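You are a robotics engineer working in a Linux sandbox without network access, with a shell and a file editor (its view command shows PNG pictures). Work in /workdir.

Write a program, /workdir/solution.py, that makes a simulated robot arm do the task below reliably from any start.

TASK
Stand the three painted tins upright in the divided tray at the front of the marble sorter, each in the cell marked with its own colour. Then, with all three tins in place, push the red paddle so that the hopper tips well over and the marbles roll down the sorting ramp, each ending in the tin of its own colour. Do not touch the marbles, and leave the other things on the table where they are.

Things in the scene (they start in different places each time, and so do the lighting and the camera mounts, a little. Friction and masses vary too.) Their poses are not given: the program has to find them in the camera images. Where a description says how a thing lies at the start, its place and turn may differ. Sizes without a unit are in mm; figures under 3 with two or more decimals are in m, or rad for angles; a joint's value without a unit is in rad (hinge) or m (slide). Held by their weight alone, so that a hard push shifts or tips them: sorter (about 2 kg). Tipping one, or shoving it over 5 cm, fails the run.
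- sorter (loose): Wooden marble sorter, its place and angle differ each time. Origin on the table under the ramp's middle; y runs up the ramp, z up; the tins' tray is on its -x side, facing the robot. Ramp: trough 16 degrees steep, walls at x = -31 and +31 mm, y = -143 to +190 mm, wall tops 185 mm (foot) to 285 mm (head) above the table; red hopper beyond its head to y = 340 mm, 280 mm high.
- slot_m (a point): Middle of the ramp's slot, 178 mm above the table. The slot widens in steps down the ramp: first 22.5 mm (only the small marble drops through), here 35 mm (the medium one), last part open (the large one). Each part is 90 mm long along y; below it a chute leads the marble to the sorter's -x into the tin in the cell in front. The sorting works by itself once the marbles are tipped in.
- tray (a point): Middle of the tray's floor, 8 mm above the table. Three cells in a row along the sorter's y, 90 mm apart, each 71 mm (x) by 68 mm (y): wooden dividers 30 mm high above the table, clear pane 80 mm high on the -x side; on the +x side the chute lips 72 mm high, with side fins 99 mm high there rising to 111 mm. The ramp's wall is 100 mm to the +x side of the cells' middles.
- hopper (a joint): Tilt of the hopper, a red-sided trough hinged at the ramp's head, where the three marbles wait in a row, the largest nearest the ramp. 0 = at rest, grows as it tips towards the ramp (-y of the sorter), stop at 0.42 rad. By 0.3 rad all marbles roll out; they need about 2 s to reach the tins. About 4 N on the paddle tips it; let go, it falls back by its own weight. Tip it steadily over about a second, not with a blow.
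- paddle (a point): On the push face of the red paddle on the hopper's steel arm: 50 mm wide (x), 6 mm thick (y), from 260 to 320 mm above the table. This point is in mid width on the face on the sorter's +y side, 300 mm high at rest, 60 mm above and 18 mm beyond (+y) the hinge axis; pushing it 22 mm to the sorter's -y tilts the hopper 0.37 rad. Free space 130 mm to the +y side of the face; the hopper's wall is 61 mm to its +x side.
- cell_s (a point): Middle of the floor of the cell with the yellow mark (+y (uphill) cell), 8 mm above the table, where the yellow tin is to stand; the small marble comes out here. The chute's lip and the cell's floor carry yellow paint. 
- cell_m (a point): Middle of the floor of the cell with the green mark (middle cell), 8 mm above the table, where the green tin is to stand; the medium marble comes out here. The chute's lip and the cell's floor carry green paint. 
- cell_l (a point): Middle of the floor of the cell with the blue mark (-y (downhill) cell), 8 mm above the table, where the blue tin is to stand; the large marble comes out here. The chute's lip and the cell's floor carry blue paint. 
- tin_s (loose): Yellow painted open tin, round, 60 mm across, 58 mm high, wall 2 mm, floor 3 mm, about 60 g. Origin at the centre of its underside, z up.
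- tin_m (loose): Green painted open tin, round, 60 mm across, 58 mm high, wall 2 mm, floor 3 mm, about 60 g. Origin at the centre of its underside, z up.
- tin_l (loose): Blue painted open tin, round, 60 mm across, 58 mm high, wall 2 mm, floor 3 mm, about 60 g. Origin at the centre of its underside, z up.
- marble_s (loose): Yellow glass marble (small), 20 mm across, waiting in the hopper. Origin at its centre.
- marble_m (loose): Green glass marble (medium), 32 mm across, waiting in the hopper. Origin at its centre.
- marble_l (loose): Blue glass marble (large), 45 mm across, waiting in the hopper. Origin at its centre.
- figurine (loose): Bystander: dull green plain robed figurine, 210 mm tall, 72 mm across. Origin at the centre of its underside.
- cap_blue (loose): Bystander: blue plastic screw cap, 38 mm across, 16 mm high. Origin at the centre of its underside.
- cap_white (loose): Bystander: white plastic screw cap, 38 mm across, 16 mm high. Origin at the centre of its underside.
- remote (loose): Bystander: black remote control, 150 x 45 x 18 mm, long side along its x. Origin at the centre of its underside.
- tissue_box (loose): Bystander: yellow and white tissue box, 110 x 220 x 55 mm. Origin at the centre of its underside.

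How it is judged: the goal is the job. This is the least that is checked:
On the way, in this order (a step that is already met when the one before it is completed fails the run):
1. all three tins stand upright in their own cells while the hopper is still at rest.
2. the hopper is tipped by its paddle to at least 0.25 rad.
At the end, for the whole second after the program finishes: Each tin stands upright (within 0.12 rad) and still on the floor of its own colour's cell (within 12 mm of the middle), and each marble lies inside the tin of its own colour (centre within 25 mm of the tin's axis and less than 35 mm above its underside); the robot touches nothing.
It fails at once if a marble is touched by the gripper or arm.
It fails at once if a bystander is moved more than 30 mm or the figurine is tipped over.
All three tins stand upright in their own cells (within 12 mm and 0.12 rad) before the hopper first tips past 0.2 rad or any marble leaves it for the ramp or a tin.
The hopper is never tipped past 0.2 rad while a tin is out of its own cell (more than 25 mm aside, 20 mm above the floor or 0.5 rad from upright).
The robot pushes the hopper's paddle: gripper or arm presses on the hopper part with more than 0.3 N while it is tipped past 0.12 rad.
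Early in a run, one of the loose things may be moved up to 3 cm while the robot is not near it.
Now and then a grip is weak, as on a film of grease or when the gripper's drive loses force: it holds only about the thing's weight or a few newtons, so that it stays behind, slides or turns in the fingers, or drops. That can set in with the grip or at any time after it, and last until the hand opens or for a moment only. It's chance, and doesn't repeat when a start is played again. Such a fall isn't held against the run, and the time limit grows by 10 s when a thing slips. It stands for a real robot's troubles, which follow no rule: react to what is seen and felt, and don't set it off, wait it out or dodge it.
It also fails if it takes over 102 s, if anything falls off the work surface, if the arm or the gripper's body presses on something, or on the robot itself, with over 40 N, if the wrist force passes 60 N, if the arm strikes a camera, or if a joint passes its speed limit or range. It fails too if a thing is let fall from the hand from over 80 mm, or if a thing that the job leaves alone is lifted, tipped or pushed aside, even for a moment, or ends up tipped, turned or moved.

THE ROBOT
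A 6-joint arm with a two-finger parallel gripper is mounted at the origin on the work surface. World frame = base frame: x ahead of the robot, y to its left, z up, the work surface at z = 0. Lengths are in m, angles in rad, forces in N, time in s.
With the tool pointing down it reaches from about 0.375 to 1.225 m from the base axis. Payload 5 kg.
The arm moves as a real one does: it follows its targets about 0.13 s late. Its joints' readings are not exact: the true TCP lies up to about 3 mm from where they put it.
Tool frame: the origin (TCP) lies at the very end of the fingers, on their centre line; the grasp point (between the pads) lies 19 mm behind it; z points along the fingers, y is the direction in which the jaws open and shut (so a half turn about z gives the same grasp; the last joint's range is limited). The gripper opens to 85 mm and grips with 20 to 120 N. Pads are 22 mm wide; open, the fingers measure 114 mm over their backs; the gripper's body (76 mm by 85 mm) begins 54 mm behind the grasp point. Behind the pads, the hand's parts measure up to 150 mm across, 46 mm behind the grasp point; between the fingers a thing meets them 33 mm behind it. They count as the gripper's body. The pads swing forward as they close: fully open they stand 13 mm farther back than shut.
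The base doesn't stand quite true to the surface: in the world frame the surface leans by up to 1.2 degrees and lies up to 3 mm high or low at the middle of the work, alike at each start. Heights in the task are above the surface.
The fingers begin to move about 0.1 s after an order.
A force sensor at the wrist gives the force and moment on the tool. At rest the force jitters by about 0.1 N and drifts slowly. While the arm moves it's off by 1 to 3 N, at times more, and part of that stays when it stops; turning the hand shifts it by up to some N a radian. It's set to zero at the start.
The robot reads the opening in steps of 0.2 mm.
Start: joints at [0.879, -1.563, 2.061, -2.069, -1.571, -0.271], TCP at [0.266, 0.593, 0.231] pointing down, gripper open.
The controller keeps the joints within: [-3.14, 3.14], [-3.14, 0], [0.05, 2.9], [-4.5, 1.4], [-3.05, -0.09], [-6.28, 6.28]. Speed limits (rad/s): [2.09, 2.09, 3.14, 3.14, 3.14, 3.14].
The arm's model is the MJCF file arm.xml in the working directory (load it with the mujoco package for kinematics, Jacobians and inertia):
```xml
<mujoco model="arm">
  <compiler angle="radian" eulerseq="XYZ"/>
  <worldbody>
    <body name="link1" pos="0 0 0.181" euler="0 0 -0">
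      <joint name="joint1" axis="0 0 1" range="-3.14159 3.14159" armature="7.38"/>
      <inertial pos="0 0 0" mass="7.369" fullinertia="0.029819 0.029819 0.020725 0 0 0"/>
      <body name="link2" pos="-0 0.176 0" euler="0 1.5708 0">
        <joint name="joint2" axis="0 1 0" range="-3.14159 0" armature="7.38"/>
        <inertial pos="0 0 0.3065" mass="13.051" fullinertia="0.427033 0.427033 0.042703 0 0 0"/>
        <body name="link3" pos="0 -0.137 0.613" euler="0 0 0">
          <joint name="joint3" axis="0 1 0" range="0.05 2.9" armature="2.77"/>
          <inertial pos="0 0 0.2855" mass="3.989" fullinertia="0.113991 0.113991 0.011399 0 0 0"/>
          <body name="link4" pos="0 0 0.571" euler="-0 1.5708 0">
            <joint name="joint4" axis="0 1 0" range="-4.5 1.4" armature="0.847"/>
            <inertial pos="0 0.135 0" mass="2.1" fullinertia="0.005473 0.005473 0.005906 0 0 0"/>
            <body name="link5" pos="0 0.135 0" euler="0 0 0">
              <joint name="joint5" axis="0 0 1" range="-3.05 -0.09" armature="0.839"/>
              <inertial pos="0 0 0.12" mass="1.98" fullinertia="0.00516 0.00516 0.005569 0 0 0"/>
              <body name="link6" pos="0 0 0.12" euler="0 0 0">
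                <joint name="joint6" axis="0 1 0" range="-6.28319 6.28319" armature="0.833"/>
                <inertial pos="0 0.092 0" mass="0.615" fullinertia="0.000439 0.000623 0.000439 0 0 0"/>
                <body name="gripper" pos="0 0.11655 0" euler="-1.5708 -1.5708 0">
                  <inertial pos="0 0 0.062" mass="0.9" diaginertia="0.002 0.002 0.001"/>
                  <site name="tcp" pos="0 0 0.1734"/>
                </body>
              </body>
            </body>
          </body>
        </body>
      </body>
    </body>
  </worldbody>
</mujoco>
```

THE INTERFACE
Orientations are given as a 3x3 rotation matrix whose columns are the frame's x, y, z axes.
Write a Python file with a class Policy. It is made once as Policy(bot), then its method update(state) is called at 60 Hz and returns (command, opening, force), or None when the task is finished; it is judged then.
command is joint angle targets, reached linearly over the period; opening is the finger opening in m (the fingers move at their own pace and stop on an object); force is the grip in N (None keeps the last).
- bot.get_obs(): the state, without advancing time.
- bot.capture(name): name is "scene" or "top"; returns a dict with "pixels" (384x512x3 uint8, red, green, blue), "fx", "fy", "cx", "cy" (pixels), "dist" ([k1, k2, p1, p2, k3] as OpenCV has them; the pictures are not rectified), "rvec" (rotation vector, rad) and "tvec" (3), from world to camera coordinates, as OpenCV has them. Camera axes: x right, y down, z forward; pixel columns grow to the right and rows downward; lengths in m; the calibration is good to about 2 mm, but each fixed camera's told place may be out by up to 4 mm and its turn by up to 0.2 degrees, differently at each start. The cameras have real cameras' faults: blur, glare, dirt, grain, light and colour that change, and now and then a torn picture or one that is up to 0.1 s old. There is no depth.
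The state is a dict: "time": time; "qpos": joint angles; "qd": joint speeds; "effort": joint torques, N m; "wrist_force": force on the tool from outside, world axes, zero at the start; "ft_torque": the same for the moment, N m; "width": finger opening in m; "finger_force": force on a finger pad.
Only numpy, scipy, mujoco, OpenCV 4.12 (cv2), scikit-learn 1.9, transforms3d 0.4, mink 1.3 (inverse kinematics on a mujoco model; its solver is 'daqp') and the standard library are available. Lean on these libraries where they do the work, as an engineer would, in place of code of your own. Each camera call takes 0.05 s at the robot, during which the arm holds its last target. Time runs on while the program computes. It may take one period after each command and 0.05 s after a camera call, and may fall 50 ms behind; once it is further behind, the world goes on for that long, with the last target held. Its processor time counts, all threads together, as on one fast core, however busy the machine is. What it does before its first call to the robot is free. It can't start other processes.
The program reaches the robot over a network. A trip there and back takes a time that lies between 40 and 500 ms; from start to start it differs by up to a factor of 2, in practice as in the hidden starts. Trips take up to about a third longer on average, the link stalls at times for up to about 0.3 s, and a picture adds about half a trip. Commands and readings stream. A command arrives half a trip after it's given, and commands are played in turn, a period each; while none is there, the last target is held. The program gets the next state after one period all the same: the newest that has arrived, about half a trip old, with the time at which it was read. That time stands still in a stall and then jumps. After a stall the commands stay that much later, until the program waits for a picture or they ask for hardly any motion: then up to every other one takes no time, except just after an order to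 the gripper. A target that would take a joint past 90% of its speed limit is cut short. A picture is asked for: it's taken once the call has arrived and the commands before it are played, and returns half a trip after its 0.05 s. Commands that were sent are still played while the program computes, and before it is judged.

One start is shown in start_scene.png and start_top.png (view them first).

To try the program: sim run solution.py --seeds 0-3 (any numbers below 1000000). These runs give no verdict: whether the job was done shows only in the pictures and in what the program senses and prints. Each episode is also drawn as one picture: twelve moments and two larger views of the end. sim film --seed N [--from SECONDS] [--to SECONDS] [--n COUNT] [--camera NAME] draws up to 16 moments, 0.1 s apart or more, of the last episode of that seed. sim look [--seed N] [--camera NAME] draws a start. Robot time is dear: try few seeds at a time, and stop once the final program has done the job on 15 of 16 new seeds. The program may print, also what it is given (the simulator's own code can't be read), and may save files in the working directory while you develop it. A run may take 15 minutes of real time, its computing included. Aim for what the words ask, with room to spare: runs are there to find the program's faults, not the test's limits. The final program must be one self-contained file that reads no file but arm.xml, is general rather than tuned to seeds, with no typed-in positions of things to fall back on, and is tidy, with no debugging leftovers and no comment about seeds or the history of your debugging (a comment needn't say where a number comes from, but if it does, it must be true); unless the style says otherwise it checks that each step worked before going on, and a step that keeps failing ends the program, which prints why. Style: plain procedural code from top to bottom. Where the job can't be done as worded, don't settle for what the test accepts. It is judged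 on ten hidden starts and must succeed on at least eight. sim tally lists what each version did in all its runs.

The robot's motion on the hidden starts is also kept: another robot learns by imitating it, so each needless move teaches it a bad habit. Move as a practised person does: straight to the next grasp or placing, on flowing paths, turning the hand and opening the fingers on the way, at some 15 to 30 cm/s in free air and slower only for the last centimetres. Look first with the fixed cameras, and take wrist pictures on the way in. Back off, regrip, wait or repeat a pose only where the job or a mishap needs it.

View /workdir/start_scene.png

View /workdir/start_top.png

```bash
cd /workdir; ls -la; cat arm.xml | head -5; sim --help; nproc; python -V; python -c "import matplotlib; print(matplotlib.__version__)"
```

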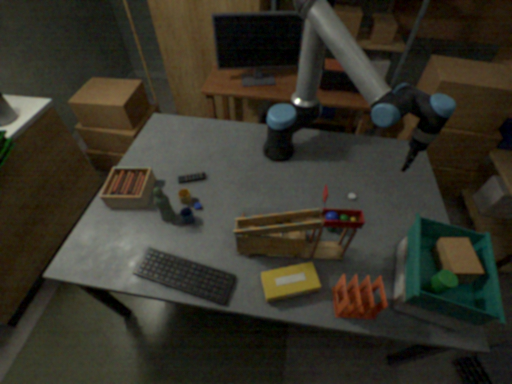

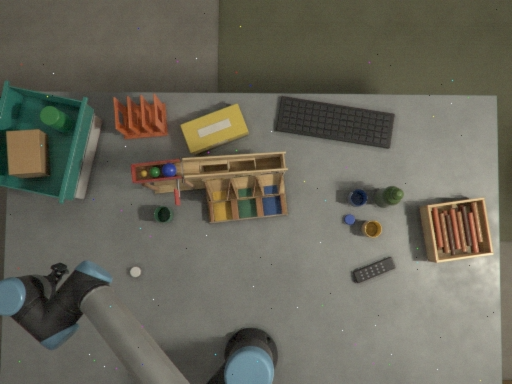

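```text
total 524
drwxr-xr-x  3 agent agent   4096 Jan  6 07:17 .
drwxr-xr-x 23 root  root    4096 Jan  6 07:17 ..
-rw-r--r--  1 agent agent   1916 Jan  1  1970 arm.xml
drwxr-xr-x  2 agent agent   4096 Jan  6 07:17 pics
-rw-r--r--  1 agent agent 254368 Jan  1  1970 start_scene.png
-rw-r--r--  1 agent agent 261528 Jan  1  1970 start_top.png
<mujoco model="arm">
  <compiler angle="radian" eulerseq="XYZ"/>
  <worldbody>
    <body name="link1" pos="0 0 0.181" euler="0 0 -0">
      <joint name="joint1" axis="0 0 1" range="-3.14159 3.14159" armature="7.38"/>
usage: sim [-h] {run,look,film,tally} ...

positional arguments:
  {run,look,film,tally}

options:
  -h, --help            show this help message and exit
4
Python 3.13.15
Traceback (most recent call last):
  File "<string>", line 1, in <module>
    import matplotlib; print(matplotlib.__version__)
    ^^^^^^^^^^^^^^^^^
ModuleNotFoundError: No module named 'matplotlib'
```

```bash
cd /workdir; for c in run look film tally; do sim $c --help; done; ls pics; pip list 2>/dev/null
```

```text
usage: sim run [-h] [--seeds SEEDS] [--film] program

positional arguments:
  program

options:
  -h, --help     show this help message and exit
  --seeds SEEDS
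  --film
usage: sim look [-h] [--seed SEED] [--camera CAMERA]

options:
  -h, --help       show this help message and exit
  --seed SEED
  --camera CAMERA
usage: sim film [-h] [--seed SEED] [--from START] [--to STOP] [--n N]
                [--camera CAMERA]

options:
  -h, --help       show this help message and exit
  --seed SEED
  --from START
  --to STOP
  --n N
  --camera CAMERA
usage: sim tally [-h] [program]

positional arguments:
  program

options:
  -h, --help  show this help message and exit
```

```bash
cd /workdir; for s in 0 1 2; do sim look --seed $s; done; sim look --seed 0 --camera top; ls -la pics; python -c "
import cv2
for n in ['top','scene']:
    a=cv2.imread(f'start_{n}.png'); print(a.shape)
a=cv2.imread('start_top.png')
cv2.imwrite('/tmp/a.png',cv2.resize(a[130:260,110:310],None,fx=6,fy=6,interpolation=cv2.INTER_CUBIC))
a=cv2.imread('start_scene.png')
cv2.imwrite('/tmp/b.png',cv2.resize(a[160:300,140:380],None,fx=5,fy=5,interpolation=cv2.INTER_CUBIC))
"
```

View /tmp/a.png

View /tmp/b.png

```text
picture: /workdir/pics/look_1.png
picture: /workdir/pics/look_2.png
picture: /workdir/pics/look_3.png
picture: /workdir/pics/look_4.png
total 968
drwxr-xr-x 2 agent agent   4096 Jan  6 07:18 .
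drwxr-xr-x 3 agent agent   4096 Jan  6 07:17 ..
-rw-r--r-- 1 agent agent 274541 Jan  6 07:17 look_1.png
-rw-r--r-- 1 agent agent 230037 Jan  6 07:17 look_2.png
-rw-r--r-- 1 agent agent 240399 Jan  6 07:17 look_3.png
-rw-r--r-- 1 agent agent 227607 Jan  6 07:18 look_4.png
(384, 512, 3)
(384, 512, 3)
```

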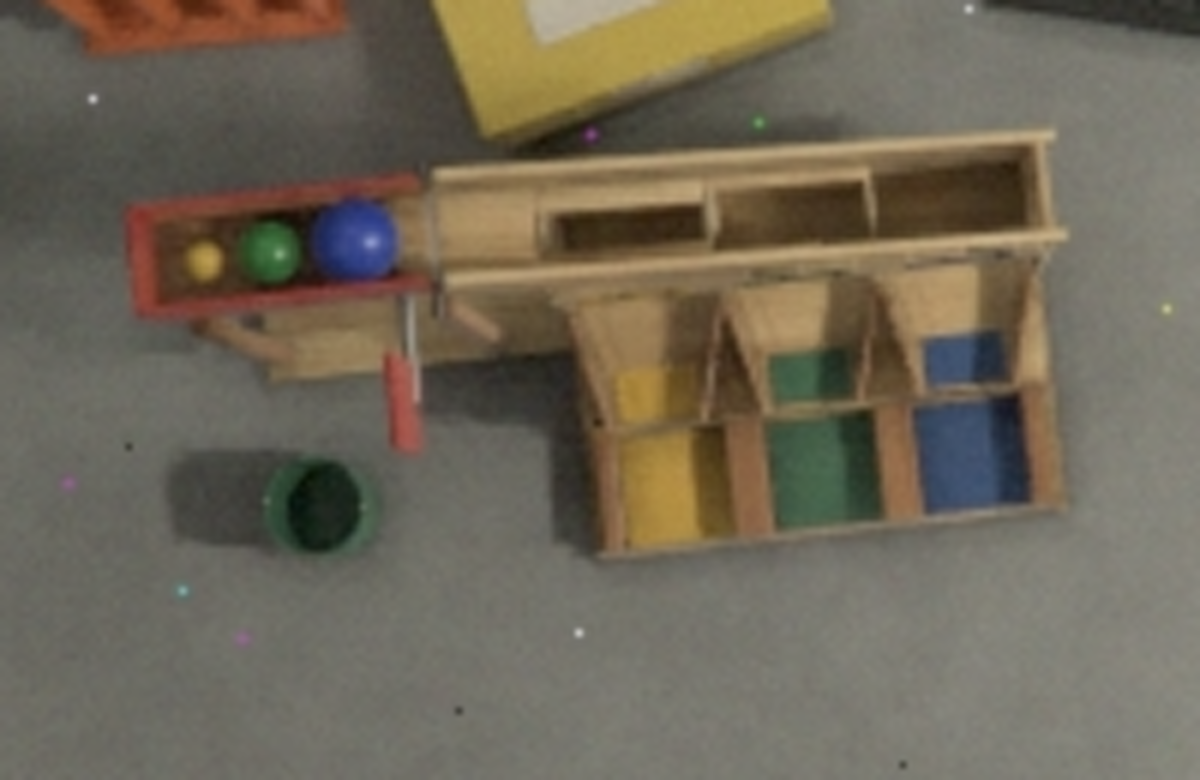

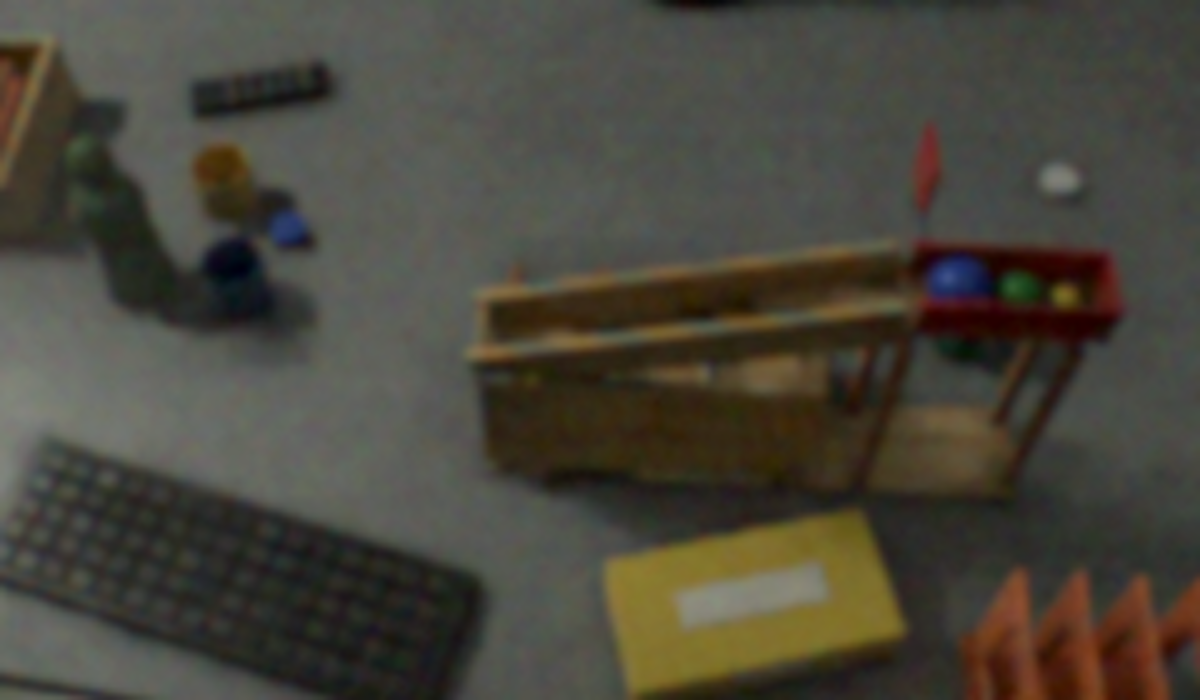

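```bash
cd /workdir; mkdir -p looks; for s in $(seq 0 23); do for c in top scene; do f=$(sim look --seed $s --camera $c | awk '{print $2}'); cp $f looks/${c}_$s.png; done; done; python -c "
import cv2,numpy as np
for k in range(2):
  ims=[cv2.imread(f'looks/top_{s}.png') for s in range(12*k,12*k+12)]
  print(ims[0].shape)
  cv2.imwrite(f'/tmp/m{k}.png',np.vstack([np.hstack(ims[i:i+3]) for i in range(0,12,3)]))
"
```

View /tmp/m0.png

View /tmp/m1.png

```text
(384, 512, 3)
(384, 512, 3)
```

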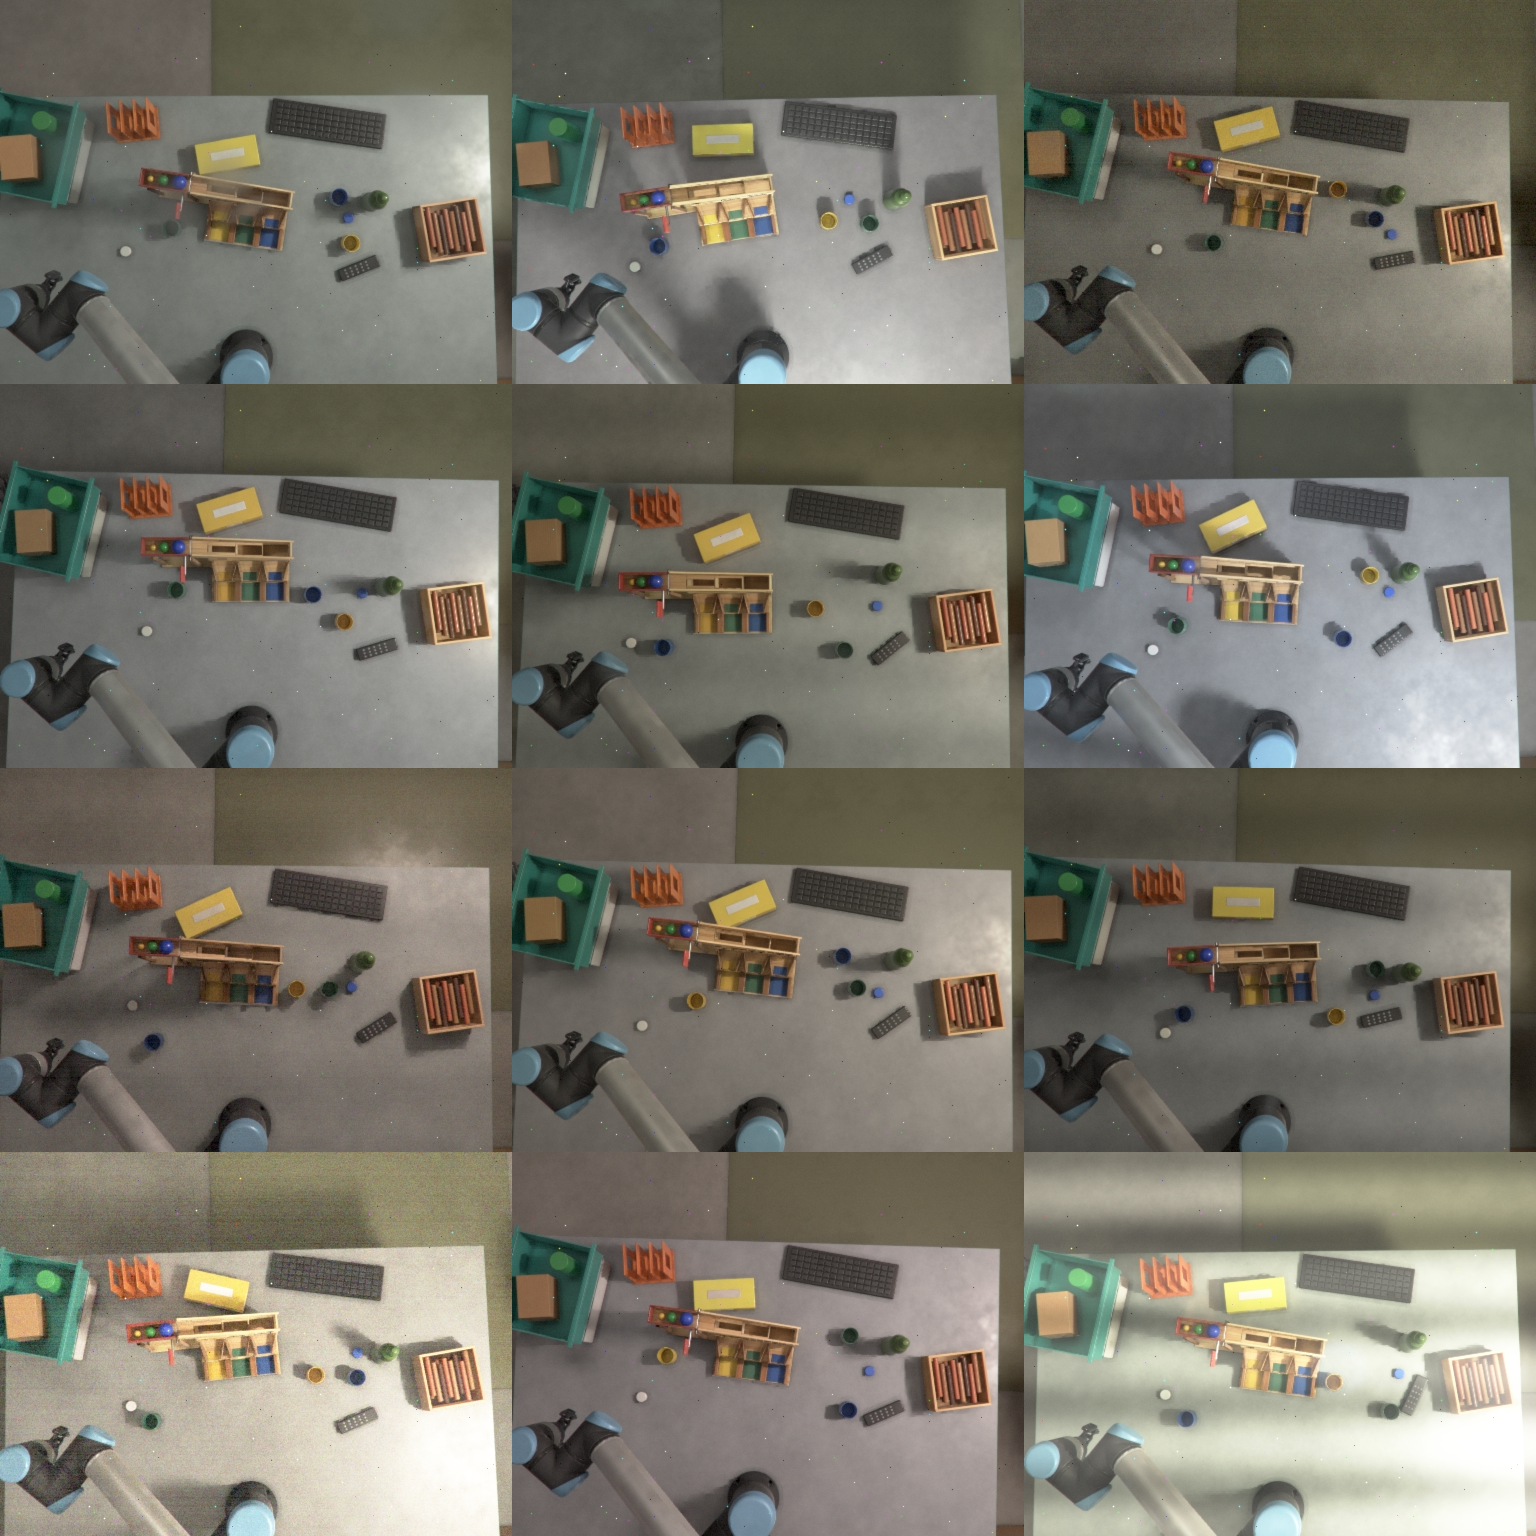

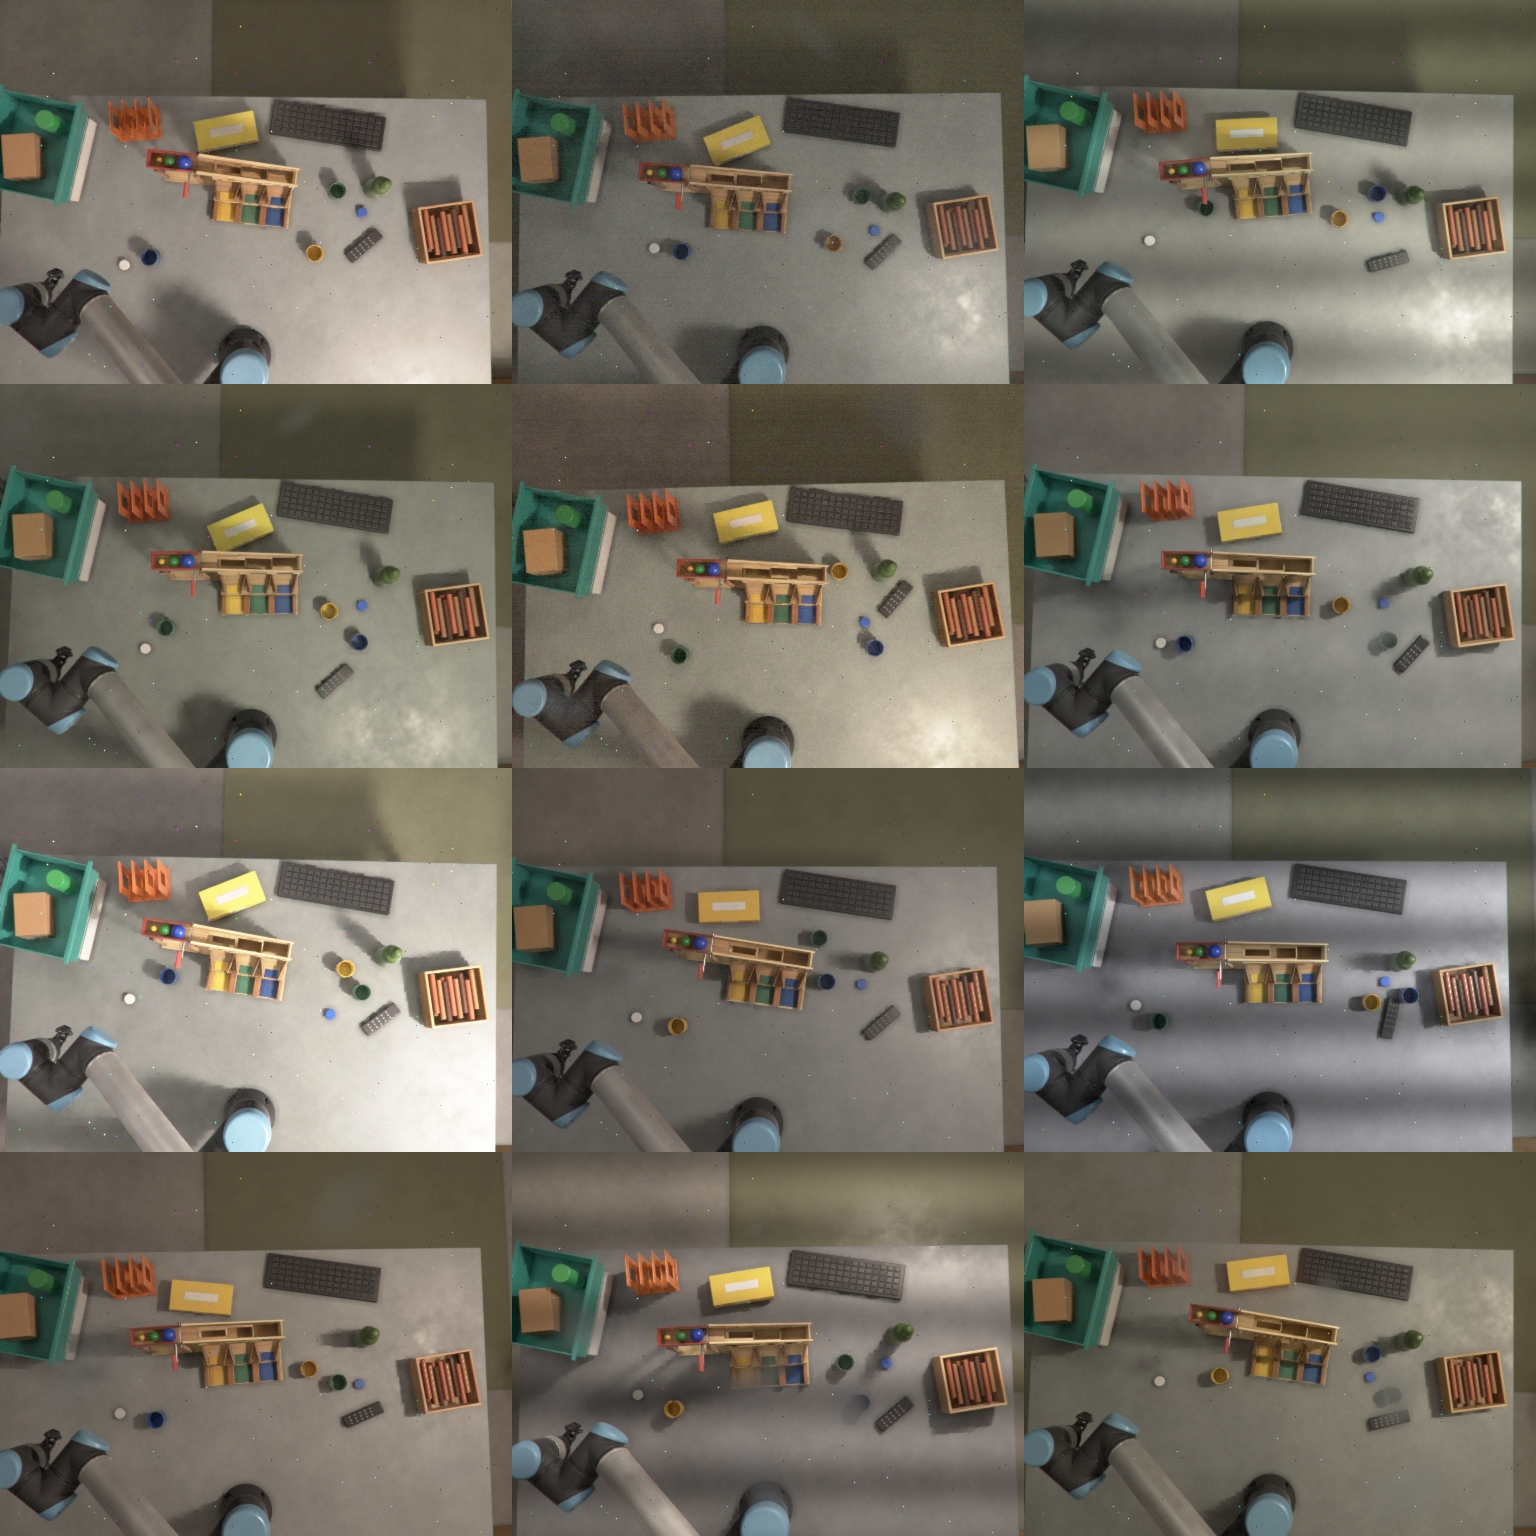

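```bash
cd /workdir; mkdir -p data; cat > grab.py <<'E'
import pickle,time,os,numpy as np
class Policy:
    def __init__(s,bot):
        s.bot=bot; out=[]
        for n in ['top','scene','top','top','scene']:
            c=bot.capture(n); c=dict(c); c['name']=n; c['t']=bot.get_obs()['time']; out.append(c)
        k=len(os.listdir('/workdir/data'))
        pickle.dump(out,open(f'/workdir/data/g_{time.time_ns()}.pkl','wb'))
        print([round(c['t'],3) for c in out])
        for c in out[:2]: print({k:np.round(v,4) for k,v in c.items() if k not in('pixels','name')})
        print(bot.get_obs())
    def update(s,st): return None
E
time sim run grab.py --seeds 0-2; ls -la data pics | tail -20
```

```text
seed 0: ran (2.56 s)
  peaks (forces smoothed over 0.04 s; joint_speed as a share of its limit): {'wrist_N': 0.04, 'joint_speed': 0.0}
  printed:
    [0.192, 0.433, 0.692, 0.942, 1.192]
    {'fx': np.float64(491.6267), 'fy': np.float64(491.6267), 'cx': np.float64(260.7267), 'cy': np.float64(203.4467), 'dist': array([-0.0057,  0.    ,  0.    ,  0.    ,  0.    ]), 'rvec': array([ 2.1992, -2.2112,  0.0699]), 'tvec': array([-0.0502,  0.55  ,  1.7658]), 't': np.float64(0.1917)}
    {'fx': np.float64(267.8857), 'fy': np.float64(267.8857), 'cx': np.float64(258.7), 'cy': np.float64(198.8143), 'dist': array([-0.0303,  0.    ,  0.    ,  0.    ,  0.    ]), 'rvec': array([ 1.6941,  2.0427, -0.6865]), 'tvec': array([ 0.1348, -0.3055,  1.6099]), 't': np.float64(0.4333)}
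    {'time': 1.1917, 'qpos': array([ 0.87898386, -1.56328492,  2.06119918, -2.06881629, -1.57079588,
           -0.2710051 ]), 'qd': array([ 5.37030408e-04,  5.55063122e-04, -3.79010504e-04,  3.00761795e-05,
           -1.18158750e-03, -5.24514776e-04]), 'effort': array([-6.65414561e-01, -4.07665429e+01, -4.18990250e+01, -4.17116397e+00,
           -4.98846768e-02,  5.34889854e-03]), 'wrist_force': array([-0.15397306, -0.1512865 ,  0.05825058]), 'ft_torque': array([-0.00594429,  0.00256969, -0.0054698 ]), 'finger_force': 0.0, 'width': 0.08531000000000001}
seed 1: ran (2.53 s)
  peaks (forces smoothed over 0.04 s; joint_speed as a share of its limit): {'wrist_N': 0.04, 'joint_speed': 0.0}
  printed:
    [0.183, 0.425, 0.667, 0.925, 1.158]
    {'fx': np.float64(491.6267), 'fy': np.float64(491.6267), 'cx': np.float64(260.7267), 'cy': np.float64(203.4467), 'dist': array([-0.0057,  0.    ,  0.    ,  0.    ,  0.    ]), 'rvec': array([ 2.1785, -2.2221,  0.0743]), 'tvec': array([-0.0285,  0.5487,  1.7858]), 't': np.float64(0.1833)}
    {'fx': np.float64(267.8857), 'fy': np.float64(267.8857), 'cx': np.float64(258.7), 'cy': np.float64(198.8143), 'dist': array([-0.0303,  0.    ,  0.    ,  0.    ,  0.    ]), 'rvec': array([ 1.7268,  1.9891, -0.6835]), 'tvec': array([ 0.1023, -0.308 ,  1.587 ]), 't': np.float64(0.425)}
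    {'time': 1.1583, 'qpos': array([ 0.87899098, -1.56329615,  2.06120562, -2.06880106, -1.57080769,
           -0.27099809]), 'qd': array([-0.00049197,  0.00014368,  0.0008604 ,  0.00015108,  0.00014603,
           -0.00018132]), 'effort': array([-6.19998125e-01, -4.07384528e+01, -4.18064311e+01, -4.13002605e+00,
            5.79090910e-02, -2.81878762e-02]), 'wrist_force': array([-0.24459634, -0.02015327,  0.06193177]), 'ft_torque': array([-0.00875431, -0.00127507,  0.00068965]), 'finger_force': 0.0, 'width': 0.08531000000000001}
seed 2: ran (2.16 s)
  peaks (forces smoothed over 0.04 s; joint_speed as a share of its limit): {'wrist_N': 0.04, 'joint_speed': 0.0}
  printed:
    [0.125, 0.308, 0.467, 0.633, 0.825]
    {'fx': np.float64(491.6267), 'fy': np.float64(491.6267), 'cx': np.float64(260.7267), 'cy': np.float64(203.4467), 'dist': array([-0.0057,  0.    ,  0.    ,  0.    ,  0.    ]), 'rvec': array([ 2.2291, -2.1934,  0.0928]), 'tvec': array([-0.0638,  0.5521,  1.789 ]), 't': np.float64(0.125)}
    {'fx': np.float64(267.8857), 'fy': np.float64(267.8857), 'cx': np.float64(258.7), 'cy': np.float64(198.8143), 'dist': array([-0.0303,  0.    ,  0.    ,  0.    ,  0.    ]), 'rvec': array([ 1.7003,  2.0397, -0.714 ]), 'tvec': array([ 0.1565, -0.3157,  1.6127]), 't': np.float64(0.3083)}
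    {'time': 0.825, 'qpos': array([ 0.87899877, -1.56329681,  2.06119644, -2.06878655, -1.5708096 ,
           -0.27100115]), 'qd': array([-4.79667255e-04,  2.27297629e-04, -2.43807545e-04, -1.03861751e-03,
           -6.72142863e-05, -3.57188624e-04]), 'effort': array([-6.82394317e-01, -4.07998364e+01, -4.18225352e+01, -4.12335452e+00,
           -2.19211920e-02, -9.56809959e-03]), 'wrist_force': array([ 0.25560741,  0.14351758, -0.02698496]), 'ft_torque': array([-0.00048341, -0.00131447, -0.00256021]), 'finger_force': 0.0, 'width': 0.08531000000000001}
3 run
-rw-r--r-- 1 agent agent 230457 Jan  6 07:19 look_39.png
-rw-r--r-- 1 agent agent 227607 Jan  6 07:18 look_4.png
-rw-r--r-- 1 agent agent 232215 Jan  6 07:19 look_40.png
-rw-r--r-- 1 agent agent 251453 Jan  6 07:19 look_41.png
-rw-r--r-- 1 agent agent 229264 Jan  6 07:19 look_42.png
-rw-r--r-- 1 agent agent 227489 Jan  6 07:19 look_43.png
-rw-r--r-- 1 agent agent 252736 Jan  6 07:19 look_44.png
-rw-r--r-- 1 agent agent 243248 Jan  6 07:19 look_45.png
-rw-r--r-- 1 agent agent 225927 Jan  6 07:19 look_46.png
-rw-r--r-- 1 agent agent 229392 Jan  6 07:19 look_47.png
-rw-r--r-- 1 agent agent 202551 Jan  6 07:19 look_48.png
-rw-r--r-- 1 agent agent 233194 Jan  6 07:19 look_49.png
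-rw-r--r-- 1 agent agent 227607 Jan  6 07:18 look_5.png
-rw-r--r-- 1 agent agent 236714 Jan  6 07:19 look_50.png
-rw-r--r-- 1 agent agent 230039 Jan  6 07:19 look_51.png
-rw-r--r-- 1 agent agent 234661 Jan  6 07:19 look_52.png
-rw-r--r-- 1 agent agent 274541 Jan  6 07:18 look_6.png
-rw-r--r-- 1 agent agent 234931 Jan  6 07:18 look_7.png
-rw-r--r-- 1 agent agent 230037 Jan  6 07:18 look_8.png
-rw-r--r-- 1 agent agent 303309 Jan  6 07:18 look_9.png

real	0m4.202s
user	0m0.027s
sys	0m0.004s
```

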